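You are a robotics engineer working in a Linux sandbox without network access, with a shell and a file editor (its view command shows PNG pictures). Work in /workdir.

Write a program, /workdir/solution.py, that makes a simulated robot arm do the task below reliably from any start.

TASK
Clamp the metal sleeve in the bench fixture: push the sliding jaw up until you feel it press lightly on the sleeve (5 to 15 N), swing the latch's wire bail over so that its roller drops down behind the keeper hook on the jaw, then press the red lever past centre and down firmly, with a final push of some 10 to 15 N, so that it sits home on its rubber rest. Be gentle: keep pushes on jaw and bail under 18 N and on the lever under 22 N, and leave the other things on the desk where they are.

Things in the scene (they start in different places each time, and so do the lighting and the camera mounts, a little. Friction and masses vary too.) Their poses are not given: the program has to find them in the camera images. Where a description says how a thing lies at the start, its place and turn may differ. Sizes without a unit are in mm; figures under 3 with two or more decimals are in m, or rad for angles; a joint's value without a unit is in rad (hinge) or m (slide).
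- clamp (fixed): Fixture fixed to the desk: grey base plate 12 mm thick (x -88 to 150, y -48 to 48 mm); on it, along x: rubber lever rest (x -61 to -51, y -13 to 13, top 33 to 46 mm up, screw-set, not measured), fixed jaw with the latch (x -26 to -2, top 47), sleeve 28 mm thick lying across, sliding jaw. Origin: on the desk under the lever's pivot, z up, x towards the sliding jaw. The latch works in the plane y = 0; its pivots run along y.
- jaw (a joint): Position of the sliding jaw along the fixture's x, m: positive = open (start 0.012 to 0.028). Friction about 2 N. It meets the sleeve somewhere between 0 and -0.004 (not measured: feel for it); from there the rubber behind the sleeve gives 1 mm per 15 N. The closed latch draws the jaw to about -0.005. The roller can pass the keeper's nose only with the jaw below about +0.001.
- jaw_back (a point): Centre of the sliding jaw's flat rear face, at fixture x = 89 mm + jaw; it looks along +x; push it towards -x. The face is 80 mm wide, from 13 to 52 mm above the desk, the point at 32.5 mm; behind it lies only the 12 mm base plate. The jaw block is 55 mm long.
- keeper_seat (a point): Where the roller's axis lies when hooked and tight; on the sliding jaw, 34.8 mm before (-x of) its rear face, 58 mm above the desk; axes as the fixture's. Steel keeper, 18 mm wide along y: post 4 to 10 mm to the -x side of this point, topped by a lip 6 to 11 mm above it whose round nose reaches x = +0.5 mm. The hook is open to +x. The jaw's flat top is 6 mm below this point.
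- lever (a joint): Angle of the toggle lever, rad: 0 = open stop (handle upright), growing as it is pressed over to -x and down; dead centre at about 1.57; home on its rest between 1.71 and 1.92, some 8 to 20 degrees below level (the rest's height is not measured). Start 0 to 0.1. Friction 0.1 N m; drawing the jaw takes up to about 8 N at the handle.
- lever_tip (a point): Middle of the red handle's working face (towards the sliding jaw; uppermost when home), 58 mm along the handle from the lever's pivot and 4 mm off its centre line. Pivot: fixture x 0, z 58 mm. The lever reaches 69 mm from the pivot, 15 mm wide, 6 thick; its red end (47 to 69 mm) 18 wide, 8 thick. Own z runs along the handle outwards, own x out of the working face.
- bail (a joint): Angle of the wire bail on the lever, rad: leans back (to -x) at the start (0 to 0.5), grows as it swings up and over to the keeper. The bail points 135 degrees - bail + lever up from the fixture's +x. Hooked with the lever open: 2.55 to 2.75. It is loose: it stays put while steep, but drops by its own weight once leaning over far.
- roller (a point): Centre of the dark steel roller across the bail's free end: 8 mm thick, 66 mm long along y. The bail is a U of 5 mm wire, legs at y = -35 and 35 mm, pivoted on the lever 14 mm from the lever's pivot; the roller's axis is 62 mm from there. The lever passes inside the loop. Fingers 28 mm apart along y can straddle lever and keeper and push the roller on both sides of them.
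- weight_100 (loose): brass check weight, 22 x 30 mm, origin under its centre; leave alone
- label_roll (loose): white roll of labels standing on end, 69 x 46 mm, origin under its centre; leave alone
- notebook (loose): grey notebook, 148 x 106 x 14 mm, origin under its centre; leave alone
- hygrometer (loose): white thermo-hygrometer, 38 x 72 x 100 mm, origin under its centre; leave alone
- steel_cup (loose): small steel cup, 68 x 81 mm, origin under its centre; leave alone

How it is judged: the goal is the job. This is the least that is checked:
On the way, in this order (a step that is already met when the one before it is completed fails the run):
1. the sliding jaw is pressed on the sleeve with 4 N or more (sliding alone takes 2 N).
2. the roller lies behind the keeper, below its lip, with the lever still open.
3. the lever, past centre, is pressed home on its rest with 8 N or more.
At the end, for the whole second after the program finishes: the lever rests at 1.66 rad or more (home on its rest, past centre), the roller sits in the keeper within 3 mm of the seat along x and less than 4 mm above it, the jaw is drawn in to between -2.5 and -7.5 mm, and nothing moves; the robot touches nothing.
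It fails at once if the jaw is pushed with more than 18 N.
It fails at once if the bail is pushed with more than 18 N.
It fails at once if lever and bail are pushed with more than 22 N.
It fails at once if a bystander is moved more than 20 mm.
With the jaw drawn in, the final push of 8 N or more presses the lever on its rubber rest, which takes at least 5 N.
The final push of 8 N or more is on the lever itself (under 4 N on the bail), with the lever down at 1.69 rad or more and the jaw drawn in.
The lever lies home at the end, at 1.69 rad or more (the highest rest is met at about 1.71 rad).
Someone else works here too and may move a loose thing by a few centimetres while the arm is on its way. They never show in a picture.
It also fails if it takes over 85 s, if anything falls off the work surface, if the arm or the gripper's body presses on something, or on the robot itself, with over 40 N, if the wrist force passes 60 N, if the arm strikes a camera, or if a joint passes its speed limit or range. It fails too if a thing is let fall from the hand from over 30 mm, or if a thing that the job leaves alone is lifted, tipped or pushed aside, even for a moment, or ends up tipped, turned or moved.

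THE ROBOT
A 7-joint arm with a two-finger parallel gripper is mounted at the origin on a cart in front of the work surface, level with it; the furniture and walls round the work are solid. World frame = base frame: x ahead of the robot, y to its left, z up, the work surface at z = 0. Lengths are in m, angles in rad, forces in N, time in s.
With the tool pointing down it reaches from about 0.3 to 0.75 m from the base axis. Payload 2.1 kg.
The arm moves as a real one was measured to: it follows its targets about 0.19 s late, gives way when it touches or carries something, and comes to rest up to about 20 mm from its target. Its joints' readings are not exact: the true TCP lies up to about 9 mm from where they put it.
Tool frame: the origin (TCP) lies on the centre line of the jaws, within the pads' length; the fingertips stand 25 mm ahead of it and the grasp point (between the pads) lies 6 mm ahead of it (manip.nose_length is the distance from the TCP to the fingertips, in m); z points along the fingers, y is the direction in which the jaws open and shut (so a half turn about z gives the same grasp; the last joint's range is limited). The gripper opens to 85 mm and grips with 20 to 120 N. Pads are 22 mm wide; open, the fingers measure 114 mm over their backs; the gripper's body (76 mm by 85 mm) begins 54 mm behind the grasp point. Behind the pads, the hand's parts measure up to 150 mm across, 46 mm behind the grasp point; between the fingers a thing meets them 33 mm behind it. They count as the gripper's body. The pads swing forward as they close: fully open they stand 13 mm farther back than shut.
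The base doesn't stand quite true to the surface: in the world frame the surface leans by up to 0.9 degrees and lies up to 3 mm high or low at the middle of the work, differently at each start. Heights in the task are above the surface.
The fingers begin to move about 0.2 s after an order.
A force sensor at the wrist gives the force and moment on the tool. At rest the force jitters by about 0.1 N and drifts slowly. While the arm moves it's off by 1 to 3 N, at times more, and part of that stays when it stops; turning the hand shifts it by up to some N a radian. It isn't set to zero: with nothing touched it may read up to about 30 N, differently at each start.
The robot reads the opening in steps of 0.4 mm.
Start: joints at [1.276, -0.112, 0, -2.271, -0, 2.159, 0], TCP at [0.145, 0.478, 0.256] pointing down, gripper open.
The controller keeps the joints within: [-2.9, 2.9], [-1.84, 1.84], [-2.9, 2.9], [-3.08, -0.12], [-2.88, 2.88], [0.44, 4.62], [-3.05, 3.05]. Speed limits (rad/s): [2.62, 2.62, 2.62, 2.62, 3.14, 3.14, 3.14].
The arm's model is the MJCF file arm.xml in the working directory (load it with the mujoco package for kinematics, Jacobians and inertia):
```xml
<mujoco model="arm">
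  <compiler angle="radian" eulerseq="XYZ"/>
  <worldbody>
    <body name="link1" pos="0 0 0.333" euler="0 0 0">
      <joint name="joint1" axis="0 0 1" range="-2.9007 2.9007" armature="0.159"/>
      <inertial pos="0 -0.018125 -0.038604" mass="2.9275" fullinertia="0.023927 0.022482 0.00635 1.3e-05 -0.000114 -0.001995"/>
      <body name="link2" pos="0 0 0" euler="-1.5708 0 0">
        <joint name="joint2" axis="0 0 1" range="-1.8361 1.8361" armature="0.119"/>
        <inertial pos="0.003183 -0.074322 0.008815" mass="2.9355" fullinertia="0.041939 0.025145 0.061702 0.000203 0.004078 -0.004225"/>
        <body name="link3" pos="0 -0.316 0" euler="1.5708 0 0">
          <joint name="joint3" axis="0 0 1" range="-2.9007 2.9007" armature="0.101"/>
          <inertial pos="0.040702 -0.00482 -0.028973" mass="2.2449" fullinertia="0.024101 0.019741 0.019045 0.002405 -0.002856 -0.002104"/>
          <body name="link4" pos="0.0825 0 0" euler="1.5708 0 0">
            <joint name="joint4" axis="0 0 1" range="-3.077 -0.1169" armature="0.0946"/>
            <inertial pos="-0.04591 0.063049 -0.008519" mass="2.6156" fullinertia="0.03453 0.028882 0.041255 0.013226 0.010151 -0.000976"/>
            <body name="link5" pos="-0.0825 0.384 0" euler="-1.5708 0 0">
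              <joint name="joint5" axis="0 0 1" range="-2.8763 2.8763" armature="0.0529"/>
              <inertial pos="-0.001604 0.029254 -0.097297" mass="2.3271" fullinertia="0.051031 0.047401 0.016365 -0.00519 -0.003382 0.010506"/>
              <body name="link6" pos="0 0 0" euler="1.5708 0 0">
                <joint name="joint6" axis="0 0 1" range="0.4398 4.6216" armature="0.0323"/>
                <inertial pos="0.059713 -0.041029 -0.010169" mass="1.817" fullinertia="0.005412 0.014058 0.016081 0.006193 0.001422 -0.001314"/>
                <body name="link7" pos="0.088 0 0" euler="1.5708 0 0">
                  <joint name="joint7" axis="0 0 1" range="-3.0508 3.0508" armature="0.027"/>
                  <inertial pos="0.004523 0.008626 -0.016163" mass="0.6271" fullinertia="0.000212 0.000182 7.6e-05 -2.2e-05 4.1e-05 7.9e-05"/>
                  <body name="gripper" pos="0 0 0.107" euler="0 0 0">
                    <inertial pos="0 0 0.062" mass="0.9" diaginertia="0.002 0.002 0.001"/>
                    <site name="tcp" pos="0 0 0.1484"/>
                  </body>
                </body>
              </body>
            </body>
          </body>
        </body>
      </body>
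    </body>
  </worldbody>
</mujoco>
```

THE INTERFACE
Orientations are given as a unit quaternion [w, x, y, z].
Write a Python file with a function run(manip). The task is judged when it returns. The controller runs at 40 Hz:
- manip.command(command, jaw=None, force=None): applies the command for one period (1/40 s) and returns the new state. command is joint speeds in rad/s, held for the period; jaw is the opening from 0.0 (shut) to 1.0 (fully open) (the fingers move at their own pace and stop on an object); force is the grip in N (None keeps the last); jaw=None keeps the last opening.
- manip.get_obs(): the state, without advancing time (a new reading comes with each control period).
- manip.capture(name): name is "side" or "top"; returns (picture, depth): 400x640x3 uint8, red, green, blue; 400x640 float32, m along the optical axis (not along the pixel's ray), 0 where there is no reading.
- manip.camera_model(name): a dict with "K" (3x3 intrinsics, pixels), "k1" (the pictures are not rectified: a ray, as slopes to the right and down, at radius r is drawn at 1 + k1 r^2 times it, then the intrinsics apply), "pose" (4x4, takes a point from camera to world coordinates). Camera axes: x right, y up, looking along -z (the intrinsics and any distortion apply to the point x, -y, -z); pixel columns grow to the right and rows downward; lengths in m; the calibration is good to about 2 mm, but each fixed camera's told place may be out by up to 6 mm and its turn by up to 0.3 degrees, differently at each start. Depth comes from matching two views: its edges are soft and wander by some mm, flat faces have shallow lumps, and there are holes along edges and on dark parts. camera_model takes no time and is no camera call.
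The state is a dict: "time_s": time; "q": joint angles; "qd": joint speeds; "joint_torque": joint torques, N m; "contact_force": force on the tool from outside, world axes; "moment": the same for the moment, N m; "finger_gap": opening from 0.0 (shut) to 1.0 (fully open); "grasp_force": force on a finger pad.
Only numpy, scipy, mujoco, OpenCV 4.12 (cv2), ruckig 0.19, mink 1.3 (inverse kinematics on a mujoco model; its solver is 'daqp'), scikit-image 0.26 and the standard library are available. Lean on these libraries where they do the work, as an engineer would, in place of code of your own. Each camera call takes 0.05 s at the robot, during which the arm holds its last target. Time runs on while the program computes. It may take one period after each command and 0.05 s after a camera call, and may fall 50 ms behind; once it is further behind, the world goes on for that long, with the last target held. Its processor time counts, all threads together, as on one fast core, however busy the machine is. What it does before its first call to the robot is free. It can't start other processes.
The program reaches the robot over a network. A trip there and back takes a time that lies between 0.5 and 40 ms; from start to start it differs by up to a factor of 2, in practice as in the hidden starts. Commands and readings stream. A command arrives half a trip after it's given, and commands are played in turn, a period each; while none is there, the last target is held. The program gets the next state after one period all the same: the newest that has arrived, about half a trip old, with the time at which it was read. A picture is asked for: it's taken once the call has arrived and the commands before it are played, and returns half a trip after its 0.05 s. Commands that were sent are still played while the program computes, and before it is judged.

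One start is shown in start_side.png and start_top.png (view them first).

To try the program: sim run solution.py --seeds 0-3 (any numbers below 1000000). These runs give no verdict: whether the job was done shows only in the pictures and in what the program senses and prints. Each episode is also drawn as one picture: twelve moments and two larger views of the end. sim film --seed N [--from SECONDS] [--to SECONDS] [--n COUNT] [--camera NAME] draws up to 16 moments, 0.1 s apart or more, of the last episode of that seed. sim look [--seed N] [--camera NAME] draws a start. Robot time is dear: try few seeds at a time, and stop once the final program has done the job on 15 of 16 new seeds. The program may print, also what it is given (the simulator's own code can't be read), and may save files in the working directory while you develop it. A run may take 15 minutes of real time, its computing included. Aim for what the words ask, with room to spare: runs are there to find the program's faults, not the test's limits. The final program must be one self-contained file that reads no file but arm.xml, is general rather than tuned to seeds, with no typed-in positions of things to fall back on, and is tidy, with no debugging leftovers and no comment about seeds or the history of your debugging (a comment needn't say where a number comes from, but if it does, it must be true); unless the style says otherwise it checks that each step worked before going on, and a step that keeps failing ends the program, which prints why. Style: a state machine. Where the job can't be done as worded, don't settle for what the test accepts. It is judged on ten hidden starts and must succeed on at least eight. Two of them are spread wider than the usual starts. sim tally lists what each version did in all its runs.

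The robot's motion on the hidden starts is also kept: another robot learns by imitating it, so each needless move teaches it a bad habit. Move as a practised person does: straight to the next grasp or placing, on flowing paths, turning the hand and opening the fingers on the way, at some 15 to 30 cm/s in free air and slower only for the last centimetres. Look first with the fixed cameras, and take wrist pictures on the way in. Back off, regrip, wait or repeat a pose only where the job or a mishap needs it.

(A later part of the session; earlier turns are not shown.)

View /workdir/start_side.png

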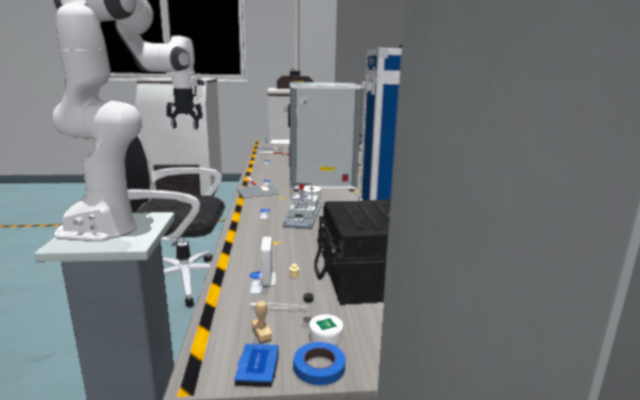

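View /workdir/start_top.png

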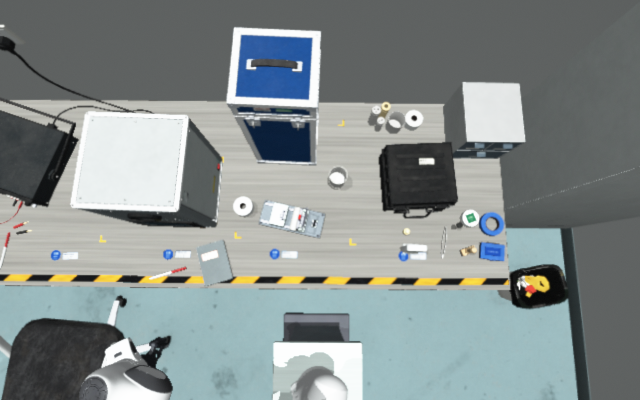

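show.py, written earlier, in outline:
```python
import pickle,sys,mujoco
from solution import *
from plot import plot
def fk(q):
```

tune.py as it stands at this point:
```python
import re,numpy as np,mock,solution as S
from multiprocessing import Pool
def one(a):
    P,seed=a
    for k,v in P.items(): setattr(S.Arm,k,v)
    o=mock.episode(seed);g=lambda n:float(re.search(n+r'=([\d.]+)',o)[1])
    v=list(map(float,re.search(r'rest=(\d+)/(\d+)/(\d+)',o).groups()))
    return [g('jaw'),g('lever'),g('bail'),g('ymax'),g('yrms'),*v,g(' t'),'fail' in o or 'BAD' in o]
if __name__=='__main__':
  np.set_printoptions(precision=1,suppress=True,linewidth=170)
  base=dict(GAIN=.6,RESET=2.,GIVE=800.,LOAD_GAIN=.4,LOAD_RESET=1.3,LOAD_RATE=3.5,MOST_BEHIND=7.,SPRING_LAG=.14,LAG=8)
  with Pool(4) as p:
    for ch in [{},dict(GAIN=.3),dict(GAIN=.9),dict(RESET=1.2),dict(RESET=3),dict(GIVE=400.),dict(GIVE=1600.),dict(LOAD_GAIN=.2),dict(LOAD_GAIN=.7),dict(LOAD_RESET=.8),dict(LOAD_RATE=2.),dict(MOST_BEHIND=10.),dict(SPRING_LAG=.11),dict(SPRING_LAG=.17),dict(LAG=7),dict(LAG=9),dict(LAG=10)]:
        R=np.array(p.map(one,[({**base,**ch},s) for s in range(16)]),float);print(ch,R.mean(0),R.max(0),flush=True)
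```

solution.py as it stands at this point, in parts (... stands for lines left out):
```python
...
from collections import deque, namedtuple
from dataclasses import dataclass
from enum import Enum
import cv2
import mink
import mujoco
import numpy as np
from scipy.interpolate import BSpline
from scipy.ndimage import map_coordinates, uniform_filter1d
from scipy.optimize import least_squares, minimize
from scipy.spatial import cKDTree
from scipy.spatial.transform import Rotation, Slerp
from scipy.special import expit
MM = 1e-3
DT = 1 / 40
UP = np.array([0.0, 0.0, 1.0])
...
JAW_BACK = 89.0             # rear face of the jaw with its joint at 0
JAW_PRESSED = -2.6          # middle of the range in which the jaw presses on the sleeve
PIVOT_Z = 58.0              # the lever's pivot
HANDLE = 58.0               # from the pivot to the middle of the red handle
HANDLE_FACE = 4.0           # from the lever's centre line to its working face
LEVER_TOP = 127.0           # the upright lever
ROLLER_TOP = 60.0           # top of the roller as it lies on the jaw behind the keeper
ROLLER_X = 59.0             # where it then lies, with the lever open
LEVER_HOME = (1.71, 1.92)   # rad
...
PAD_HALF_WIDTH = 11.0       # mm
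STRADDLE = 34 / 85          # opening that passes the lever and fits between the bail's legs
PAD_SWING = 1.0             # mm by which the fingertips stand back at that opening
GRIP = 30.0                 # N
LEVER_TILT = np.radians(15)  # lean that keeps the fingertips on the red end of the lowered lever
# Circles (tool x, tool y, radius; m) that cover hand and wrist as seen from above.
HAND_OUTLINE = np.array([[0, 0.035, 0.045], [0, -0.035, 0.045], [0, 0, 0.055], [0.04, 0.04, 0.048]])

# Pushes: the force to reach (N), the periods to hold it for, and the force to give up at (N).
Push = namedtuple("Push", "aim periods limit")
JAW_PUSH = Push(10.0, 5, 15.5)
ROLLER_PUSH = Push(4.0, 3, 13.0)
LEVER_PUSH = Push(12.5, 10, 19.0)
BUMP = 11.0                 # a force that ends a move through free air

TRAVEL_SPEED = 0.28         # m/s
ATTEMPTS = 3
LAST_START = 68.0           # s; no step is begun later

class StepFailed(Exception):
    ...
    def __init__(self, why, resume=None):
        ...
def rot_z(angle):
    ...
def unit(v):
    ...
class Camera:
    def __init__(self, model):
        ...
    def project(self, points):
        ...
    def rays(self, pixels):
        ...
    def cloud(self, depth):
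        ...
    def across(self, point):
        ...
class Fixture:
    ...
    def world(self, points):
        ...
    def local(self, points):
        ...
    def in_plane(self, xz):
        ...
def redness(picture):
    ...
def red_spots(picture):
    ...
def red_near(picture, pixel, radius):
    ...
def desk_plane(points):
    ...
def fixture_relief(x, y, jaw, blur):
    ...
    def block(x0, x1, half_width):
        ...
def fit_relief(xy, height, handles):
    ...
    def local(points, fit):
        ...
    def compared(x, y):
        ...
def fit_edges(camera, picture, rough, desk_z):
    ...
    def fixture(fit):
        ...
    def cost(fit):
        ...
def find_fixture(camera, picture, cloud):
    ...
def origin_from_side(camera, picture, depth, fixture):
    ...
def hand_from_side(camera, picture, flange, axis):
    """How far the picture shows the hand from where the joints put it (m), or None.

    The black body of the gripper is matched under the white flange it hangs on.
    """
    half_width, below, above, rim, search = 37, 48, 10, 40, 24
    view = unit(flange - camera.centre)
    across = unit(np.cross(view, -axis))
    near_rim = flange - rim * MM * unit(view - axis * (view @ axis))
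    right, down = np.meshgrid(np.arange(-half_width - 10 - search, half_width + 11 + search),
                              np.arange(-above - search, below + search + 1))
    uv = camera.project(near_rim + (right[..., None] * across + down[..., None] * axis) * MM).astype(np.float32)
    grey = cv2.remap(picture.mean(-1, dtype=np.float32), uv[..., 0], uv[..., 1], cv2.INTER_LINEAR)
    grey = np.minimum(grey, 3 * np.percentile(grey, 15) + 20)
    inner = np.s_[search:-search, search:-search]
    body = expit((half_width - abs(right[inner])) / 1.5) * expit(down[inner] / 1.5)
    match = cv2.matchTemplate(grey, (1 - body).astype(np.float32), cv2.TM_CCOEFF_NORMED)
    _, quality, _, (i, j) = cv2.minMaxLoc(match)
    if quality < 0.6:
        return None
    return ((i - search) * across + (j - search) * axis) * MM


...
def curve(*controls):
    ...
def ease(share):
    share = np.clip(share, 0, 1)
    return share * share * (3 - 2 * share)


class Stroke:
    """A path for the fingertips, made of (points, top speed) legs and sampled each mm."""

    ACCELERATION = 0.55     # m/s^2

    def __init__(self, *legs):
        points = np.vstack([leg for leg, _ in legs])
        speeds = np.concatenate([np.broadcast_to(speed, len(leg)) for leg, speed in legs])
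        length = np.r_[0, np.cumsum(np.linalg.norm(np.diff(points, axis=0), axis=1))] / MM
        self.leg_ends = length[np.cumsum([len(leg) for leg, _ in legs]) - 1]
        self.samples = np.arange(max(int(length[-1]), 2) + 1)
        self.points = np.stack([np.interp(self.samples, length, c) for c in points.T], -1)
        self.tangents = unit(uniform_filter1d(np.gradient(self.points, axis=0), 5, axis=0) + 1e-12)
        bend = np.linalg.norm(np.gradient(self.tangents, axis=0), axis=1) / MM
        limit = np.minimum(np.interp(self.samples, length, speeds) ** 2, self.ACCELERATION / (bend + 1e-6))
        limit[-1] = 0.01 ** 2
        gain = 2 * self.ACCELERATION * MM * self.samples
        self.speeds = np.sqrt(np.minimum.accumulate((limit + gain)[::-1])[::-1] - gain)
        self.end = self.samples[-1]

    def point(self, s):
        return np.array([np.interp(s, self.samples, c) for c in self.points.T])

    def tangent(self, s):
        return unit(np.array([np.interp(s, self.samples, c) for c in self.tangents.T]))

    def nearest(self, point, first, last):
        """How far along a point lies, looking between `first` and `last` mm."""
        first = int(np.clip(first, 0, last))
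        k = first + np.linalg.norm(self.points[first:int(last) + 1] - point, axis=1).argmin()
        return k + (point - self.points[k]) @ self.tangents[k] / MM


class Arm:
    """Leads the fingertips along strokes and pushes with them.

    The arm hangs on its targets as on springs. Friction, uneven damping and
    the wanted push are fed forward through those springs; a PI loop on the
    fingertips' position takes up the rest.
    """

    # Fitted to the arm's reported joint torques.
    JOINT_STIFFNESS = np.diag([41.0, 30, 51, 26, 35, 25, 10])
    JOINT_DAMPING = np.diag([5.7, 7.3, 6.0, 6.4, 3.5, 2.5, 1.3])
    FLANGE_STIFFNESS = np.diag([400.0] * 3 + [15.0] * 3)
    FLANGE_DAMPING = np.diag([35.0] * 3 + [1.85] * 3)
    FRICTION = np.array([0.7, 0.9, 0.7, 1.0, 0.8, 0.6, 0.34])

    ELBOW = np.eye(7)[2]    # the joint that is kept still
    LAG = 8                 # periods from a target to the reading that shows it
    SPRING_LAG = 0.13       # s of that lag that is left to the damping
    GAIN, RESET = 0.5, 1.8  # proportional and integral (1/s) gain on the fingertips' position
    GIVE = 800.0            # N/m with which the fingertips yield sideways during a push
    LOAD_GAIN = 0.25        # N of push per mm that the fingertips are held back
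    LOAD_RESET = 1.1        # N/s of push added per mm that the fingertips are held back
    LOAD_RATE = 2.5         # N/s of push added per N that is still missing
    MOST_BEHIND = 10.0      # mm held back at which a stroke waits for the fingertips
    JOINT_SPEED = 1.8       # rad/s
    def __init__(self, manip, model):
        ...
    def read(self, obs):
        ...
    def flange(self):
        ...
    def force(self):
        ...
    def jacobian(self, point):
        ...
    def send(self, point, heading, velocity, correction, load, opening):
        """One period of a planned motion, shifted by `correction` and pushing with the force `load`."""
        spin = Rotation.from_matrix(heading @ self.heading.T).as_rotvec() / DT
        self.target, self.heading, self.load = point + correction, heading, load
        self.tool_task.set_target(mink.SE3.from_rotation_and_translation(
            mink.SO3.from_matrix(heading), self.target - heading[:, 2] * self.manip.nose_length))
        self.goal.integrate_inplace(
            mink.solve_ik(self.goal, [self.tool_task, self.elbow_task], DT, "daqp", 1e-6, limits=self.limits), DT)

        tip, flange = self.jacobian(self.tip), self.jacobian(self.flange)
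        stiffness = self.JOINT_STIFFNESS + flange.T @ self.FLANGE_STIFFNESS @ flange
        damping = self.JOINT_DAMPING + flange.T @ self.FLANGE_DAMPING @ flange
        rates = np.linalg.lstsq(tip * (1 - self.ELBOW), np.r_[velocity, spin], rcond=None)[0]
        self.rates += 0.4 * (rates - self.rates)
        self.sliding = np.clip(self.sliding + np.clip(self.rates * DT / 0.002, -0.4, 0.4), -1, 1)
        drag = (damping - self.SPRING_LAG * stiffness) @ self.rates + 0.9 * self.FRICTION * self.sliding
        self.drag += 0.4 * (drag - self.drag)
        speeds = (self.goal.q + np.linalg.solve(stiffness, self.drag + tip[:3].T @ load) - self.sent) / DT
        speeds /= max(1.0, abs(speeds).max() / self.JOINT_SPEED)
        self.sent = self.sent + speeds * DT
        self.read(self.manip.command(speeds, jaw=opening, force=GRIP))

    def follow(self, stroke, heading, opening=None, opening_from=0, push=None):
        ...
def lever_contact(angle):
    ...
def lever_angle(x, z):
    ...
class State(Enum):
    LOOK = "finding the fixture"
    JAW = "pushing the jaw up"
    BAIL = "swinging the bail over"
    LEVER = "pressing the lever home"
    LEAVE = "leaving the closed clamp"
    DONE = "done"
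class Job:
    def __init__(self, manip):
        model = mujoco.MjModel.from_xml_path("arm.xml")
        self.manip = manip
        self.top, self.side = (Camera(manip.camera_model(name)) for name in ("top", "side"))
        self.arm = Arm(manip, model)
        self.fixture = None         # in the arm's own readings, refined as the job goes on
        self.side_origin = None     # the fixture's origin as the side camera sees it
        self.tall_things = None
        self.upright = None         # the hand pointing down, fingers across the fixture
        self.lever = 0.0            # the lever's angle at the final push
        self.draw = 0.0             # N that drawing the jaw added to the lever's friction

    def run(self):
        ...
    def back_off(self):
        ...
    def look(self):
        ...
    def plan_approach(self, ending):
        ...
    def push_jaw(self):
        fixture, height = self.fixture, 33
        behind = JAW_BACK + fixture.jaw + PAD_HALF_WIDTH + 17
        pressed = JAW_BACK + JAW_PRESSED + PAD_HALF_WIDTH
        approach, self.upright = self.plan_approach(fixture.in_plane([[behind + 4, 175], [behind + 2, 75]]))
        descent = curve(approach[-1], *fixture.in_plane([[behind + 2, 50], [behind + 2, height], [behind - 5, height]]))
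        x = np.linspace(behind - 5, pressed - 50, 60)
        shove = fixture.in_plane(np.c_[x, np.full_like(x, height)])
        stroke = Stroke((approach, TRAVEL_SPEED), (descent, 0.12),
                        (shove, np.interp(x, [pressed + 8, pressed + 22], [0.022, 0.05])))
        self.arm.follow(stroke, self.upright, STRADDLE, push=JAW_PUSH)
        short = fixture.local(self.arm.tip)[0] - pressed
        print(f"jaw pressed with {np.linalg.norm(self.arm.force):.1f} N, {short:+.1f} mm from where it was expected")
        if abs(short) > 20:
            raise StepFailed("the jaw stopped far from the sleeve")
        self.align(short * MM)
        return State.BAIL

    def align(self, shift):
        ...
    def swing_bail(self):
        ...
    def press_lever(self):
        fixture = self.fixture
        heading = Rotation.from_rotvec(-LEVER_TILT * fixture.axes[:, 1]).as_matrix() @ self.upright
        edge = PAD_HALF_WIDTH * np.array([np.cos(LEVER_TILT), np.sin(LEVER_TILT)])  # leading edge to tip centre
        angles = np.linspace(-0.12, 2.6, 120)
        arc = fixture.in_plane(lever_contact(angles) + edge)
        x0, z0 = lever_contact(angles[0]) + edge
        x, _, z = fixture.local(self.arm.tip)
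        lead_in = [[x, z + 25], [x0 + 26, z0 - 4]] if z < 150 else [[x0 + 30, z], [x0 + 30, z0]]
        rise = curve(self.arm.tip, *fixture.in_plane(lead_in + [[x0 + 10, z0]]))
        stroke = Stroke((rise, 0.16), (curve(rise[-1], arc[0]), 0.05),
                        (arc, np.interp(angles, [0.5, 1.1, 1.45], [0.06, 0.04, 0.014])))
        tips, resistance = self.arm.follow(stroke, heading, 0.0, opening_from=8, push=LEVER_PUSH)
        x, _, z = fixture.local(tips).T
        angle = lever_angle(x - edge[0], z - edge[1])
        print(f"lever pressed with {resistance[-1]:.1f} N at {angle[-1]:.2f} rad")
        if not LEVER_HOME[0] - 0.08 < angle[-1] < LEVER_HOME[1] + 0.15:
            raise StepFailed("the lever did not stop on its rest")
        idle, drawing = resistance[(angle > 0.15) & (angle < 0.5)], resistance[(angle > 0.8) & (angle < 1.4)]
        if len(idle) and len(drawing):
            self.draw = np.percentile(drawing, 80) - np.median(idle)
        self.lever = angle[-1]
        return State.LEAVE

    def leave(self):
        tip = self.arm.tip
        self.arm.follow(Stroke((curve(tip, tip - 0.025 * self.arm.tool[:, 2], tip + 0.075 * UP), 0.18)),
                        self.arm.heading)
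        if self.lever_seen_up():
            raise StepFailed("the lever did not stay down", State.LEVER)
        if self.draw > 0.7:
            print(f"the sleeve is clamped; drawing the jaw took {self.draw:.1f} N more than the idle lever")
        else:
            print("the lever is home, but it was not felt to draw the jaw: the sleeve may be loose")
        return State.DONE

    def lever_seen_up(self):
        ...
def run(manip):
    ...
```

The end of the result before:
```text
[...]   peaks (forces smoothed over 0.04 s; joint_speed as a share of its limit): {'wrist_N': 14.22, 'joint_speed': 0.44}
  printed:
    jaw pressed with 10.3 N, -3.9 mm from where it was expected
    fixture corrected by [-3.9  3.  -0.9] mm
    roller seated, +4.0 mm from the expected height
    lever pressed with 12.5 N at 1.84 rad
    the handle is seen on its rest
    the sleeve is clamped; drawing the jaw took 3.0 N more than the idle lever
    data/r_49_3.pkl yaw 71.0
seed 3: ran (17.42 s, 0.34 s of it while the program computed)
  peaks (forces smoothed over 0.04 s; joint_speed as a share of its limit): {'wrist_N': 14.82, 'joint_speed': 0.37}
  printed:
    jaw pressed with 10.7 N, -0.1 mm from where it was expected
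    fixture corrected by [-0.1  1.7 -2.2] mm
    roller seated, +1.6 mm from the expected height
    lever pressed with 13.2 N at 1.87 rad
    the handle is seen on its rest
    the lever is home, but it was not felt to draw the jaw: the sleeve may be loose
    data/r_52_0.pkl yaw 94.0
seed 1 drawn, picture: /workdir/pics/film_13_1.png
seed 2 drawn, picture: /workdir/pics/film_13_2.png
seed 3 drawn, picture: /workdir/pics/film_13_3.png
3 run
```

```bash
cd /workdir; python show.py data/r_52_0.pkl
cat > ends.py <<'E'
import sys
from show import *
out=[]
for fn in sys.argv[1:]:
    d=pickle.load(open(fn,'rb'));row=[]
    side=[p for p in d['pics'] if p[0]=='side'];top=[p for p in d['pics'] if p[0]=='top']
    for n,pic,org,r in(('side',side[0],d['so'],32),('side',side[-1],d['so'],32),('top',top[0],d['origin'],40),('top',top[-1],d['origin'],40)):
        c=Camera(d['mods'][n]);org=d['origin'] if org is None else org;u,v=c.project(org+d['axes']@[.03,0,.06]).astype(int)
        row.append(cv2.resize(pic[2][0][v-r:v+r,u-r:u+r,::-1],(400,400),interpolation=cv2.INTER_CUBIC))
    out.append(np.hstack(row))
cv2.imwrite('pics/b.png',np.vstack(out))
E
python ends.py data/r_50_-5.pkl data/r_56_8.pkl data/r_49_3.pkl data/r_52_0.pkl
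```

View /workdir/pics/a.png

View /workdir/pics/b.png

View /workdir/pics/film_13_3.png

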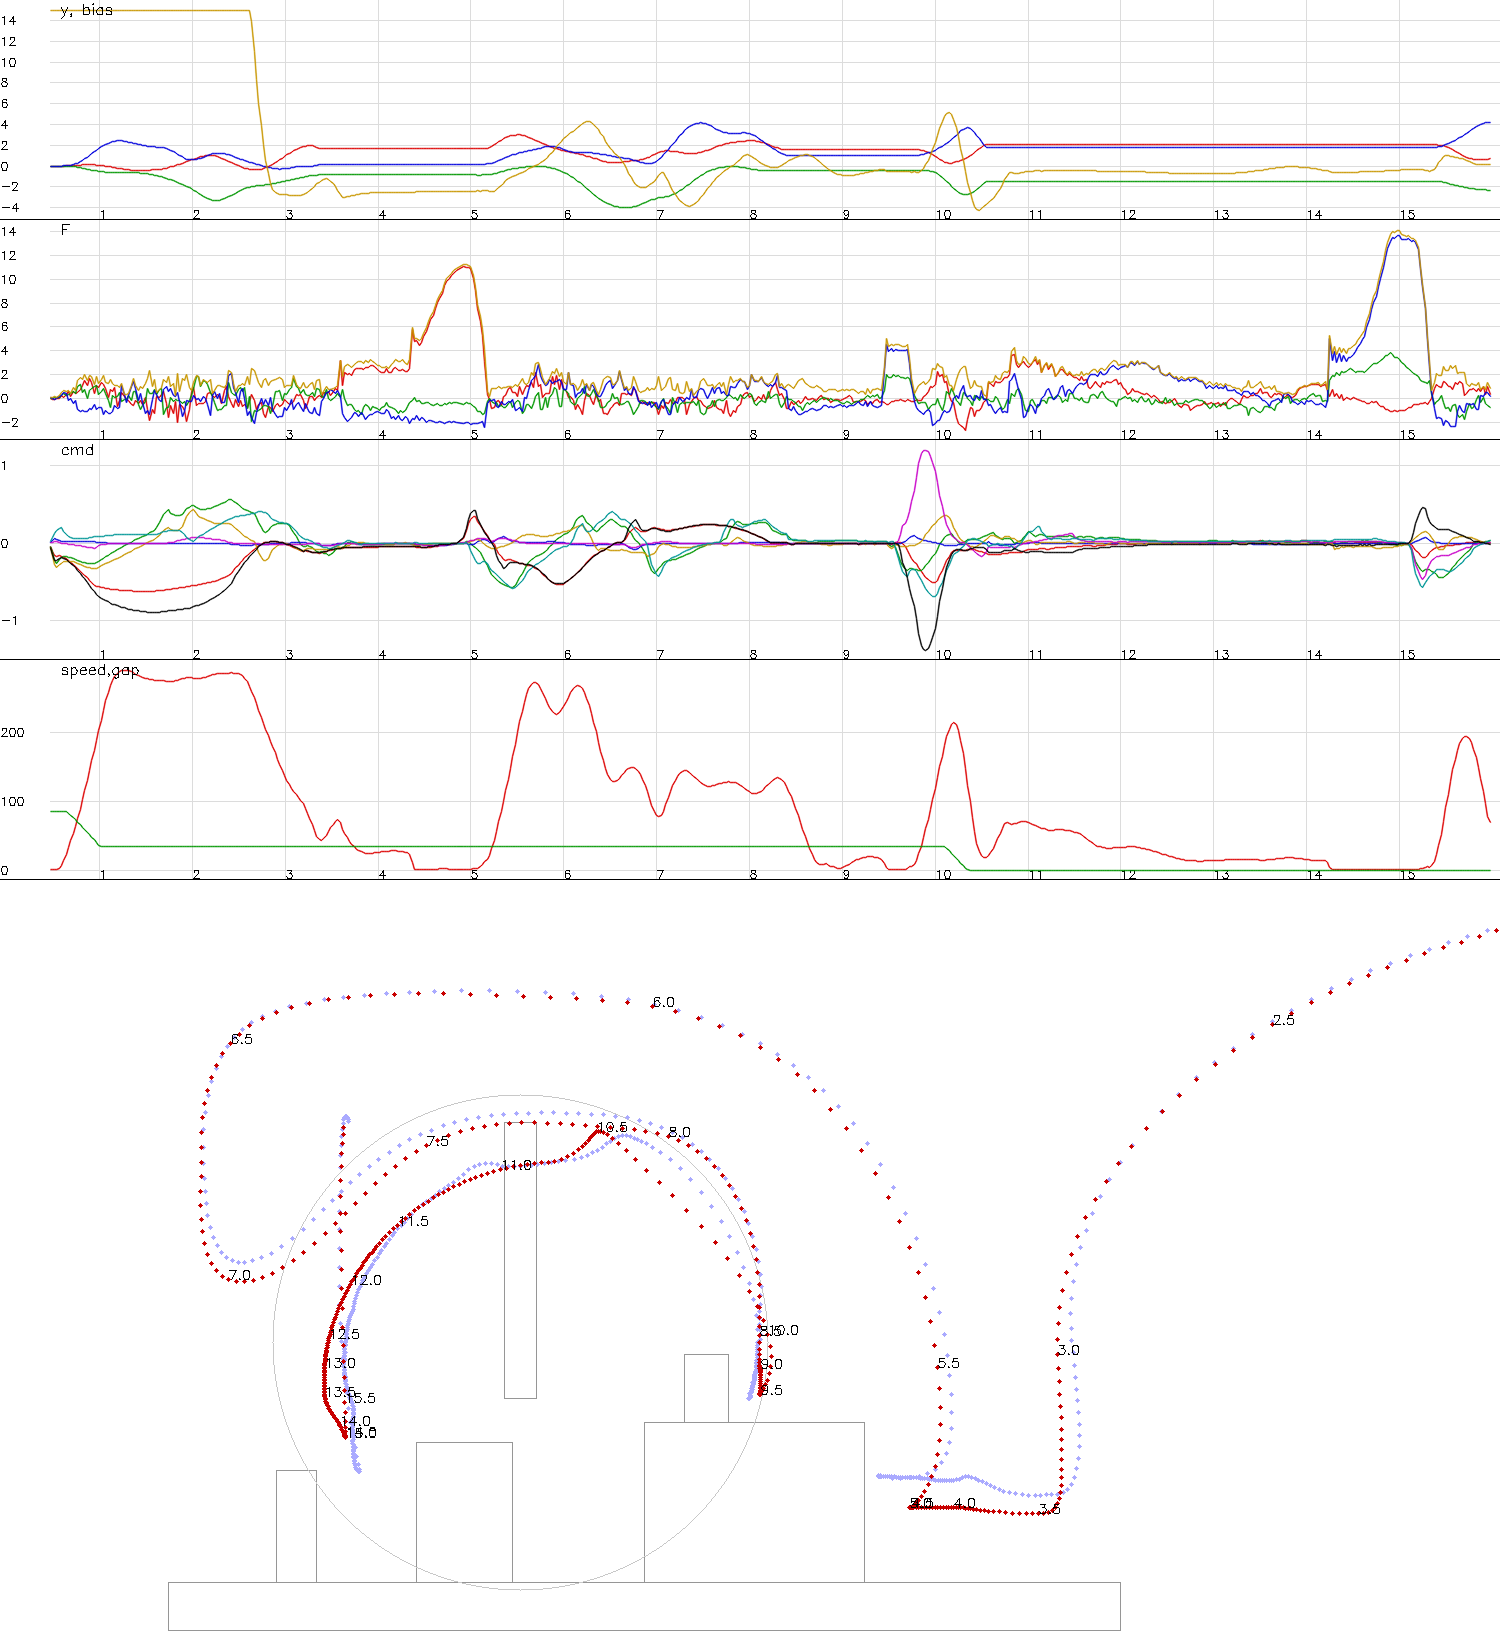

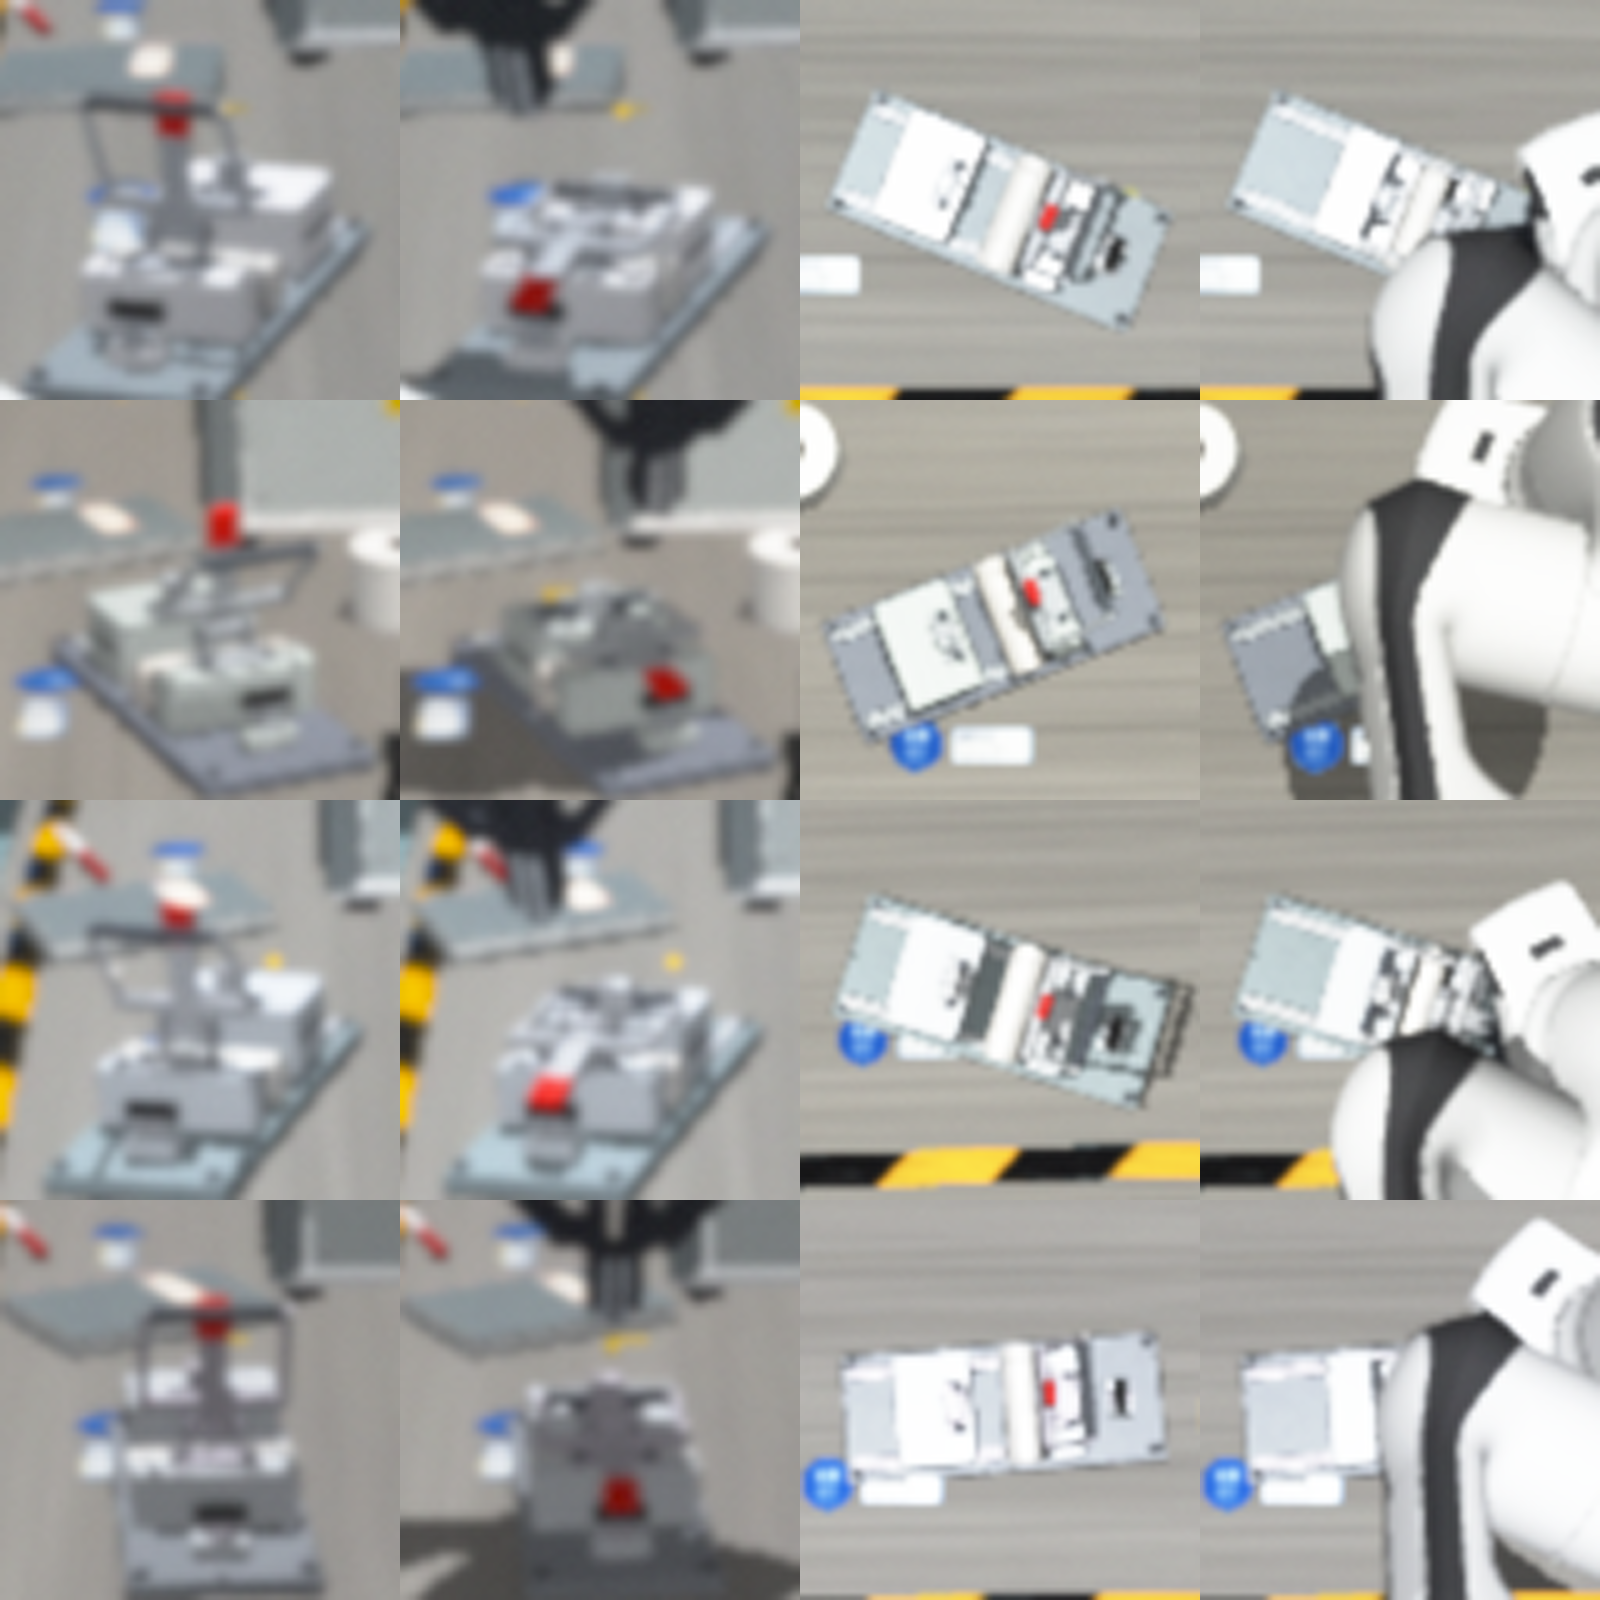

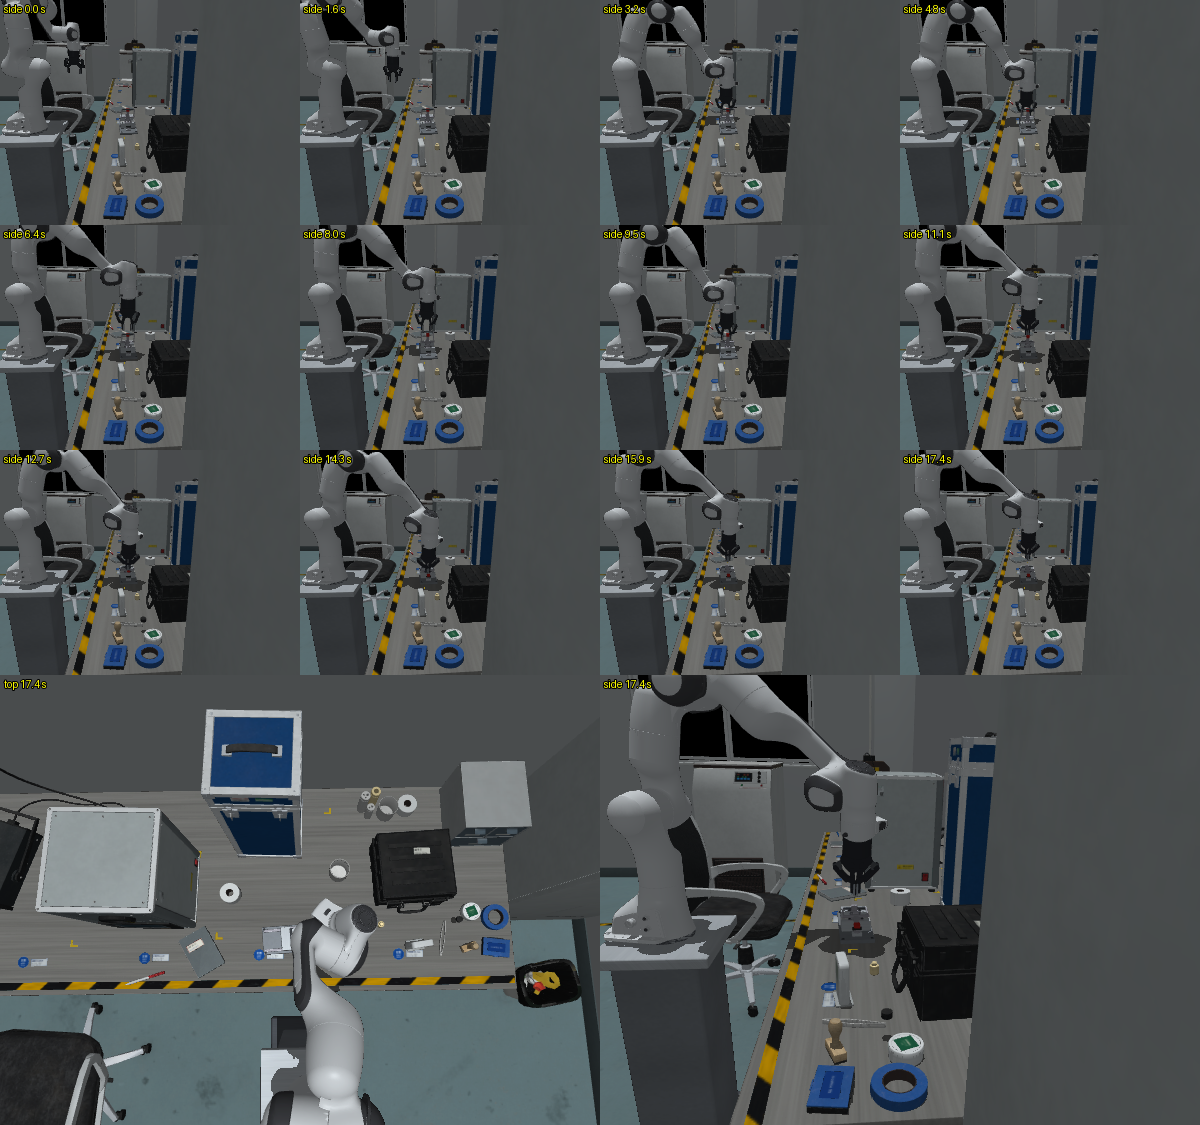

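```bash
cd /workdir; python - <<'E'
s=open('solution.py').read()
s=s.replace("37, 48, 10, 40, 24","37, 48, 10, 30, 24")
s=s.replace("PAD_HALF_WIDTH + 17","PAD_HALF_WIDTH + 19").replace("abs(short) > 20","abs(short) > 25")
s=s.replace("Push(12.5, 10","Push(12.2, 10").replace("[0.5, 1.1, 1.45]","[0.5, 1.15, 1.55]").replace("(rise, 0.16)","(rise, 0.13)")
s=s.replace('''        idle, drawing = resistance[(angle > 0.15) & (angle < 0.5)], resistance[(angle > 0.8) & (angle < 1.4)]
        if len(idle) and len(drawing):
            self.draw = np.percentile(drawing, 80) - np.median(idle)
''','''        # A hooked latch resists before dead centre and pulls after it; an unhooked one feels the same all along.
        before = resistance[(angle > 0.9) & (angle < 1.3)]
        after = resistance[(angle > angle[-1] - 0.16) & (angle < angle[-1] - 0.04)]
        if len(before) and len(after):
            self.draw = max(self.draw, np.median(before) - np.median(after))
''').replace("# N that drawing the jaw added to the lever's friction","# N by which the lever's resistance fell over dead centre")
s=s.replace('''f"the sleeve is clamped; drawing the jaw took {self.draw:.1f} N more than the idle lever"''','''f"the sleeve is clamped; the lever's resistance fell by {self.draw:.1f} N over dead centre"''')
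s=s.replace('''        self.rates += 0.4 * (rates - self.rates)
''','''        change = 0.4 * (rates - self.rates)
        self.rates += change
''').replace('''        drag = (damping - self.SPRING_LAG * stiffness) @ self.rates + 0.9 * self.FRICTION * self.sliding
''','''        drag = ((damping - self.SPRING_LAG * stiffness) @ self.rates + 0.9 * self.FRICTION * self.sliding
                + self.INERTIA_SHARE * self.goal.get_inertia_matrix() @ change / DT)
''').replace("    GAIN, RESET =","    INERTIA_SHARE = 0.4     # part of the inertia that is fed forward\n    GAIN, RESET =")
s=s.replace("Friction, uneven damping and\n    the wanted","Friction, damping, inertia and\n    the wanted")
open('solution.py','w').write(s)
s=open('tune.py').read()
a=s.index('  base=');s=s[:a]+'''  with Pool(4) as p:
    for ch in [dict(INERTIA_SHARE=a,SPRING_LAG=b) for a,b in((0,.13),(.4,.13),(.8,.13),(.4,.15),(.8,.15),(1.1,.14))]:
        R=np.array(p.map(one,[(ch,s) for s in range(16)]),float);print(ch,R.mean(0),R.max(0),flush=True)
'''
open('tune.py','w').write(s)
E
export OMP_NUM_THREADS=1 OPENBLAS_NUM_THREADS=1; python tune.py; sed -i 's/INERTIA_SHARE = 0.4/INERTIA_SHARE = 0.8/' solution.py; python mock.py 0 4; python show.py data/m0.pkl
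```

View /workdir/pics/a.png

```text
{'INERTIA_SHARE': 0, 'SPRING_LAG': 0.13} [10.6 13.8  5.4  3.9  1.2 23.1  8.4 13.6 16.   0. ] [11.4 17.2  9.6  5.9  1.6 30.  12.  18.  17.8  0. ]
{'INERTIA_SHARE': 0.4, 'SPRING_LAG': 0.13} [10.6 13.8  5.5  3.4  1.1 22.8  9.1 14.2 15.9  0. ] [11.5 16.7 10.5  5.1  1.6 32.  13.  20.  17.1  0. ]
{'INERTIA_SHARE': 0.8, 'SPRING_LAG': 0.13} [10.7 13.7  5.8  3.3  1.2 23.1  8.9 13.8 16.1  0. ] [11.4 17.1 11.1  5.1  1.7 32.  13.  21.  18.3  0. ]
{'INERTIA_SHARE': 0.4, 'SPRING_LAG': 0.15} [10.7 14.   5.5  4.   1.3 23.6  9.8 13.9 15.9  0. ] [11.6 16.4 11.1  5.8  1.9 33.  16.  22.  17.1  0. ]
{'INERTIA_SHARE': 0.8, 'SPRING_LAG': 0.15} [10.8 14.1  5.8  4.1  1.4 24.   9.  14.3 15.9  0. ] [11.6 18.9 11.1  6.1  1.9 33.  15.  22.  18.2  0. ]
{'INERTIA_SHARE': 1.1, 'SPRING_LAG': 0.14} [10.8 13.9  5.8  4.1  1.5 24.3  8.6 14.1 16.2  0.1] [11.6 18.5 11.6  5.4  2.  33.  16.  24.  20.7  1. ]
0 ok  t=15.5 peaks jaw=10.5 lever=14.4 bail=5.5 fx=0.0 ymax=4.0 yrms=1.7 v jaw/roll/rest=21/10/11 Fend=[-5.   6.9 11.7] jerk=0.24 
1 ok  t=15.5 peaks jaw=11.4 lever=12.8 bail=6.2 fx=0.0 ymax=2.2 yrms=0.7 v jaw/roll/rest=22/7/10 Fend=[-2.5  1.5 12.5] jerk=0.20 
2 ok  t=15.0 peaks jaw=10.9 lever=14.6 bail=4.5 fx=0.0 ymax=4.4 yrms=1.2 v jaw/roll/rest=23/10/18 Fend=[-4.3  7.8 11.7] jerk=0.23 
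3 ok  t=15.7 peaks jaw=11.4 lever=12.2 bail=5.5 fx=0.0 ymax=3.1 yrms=0.8 v jaw/roll/rest=20/8/12 Fend=[-1.5  1.7 12. ] jerk=0.20
```

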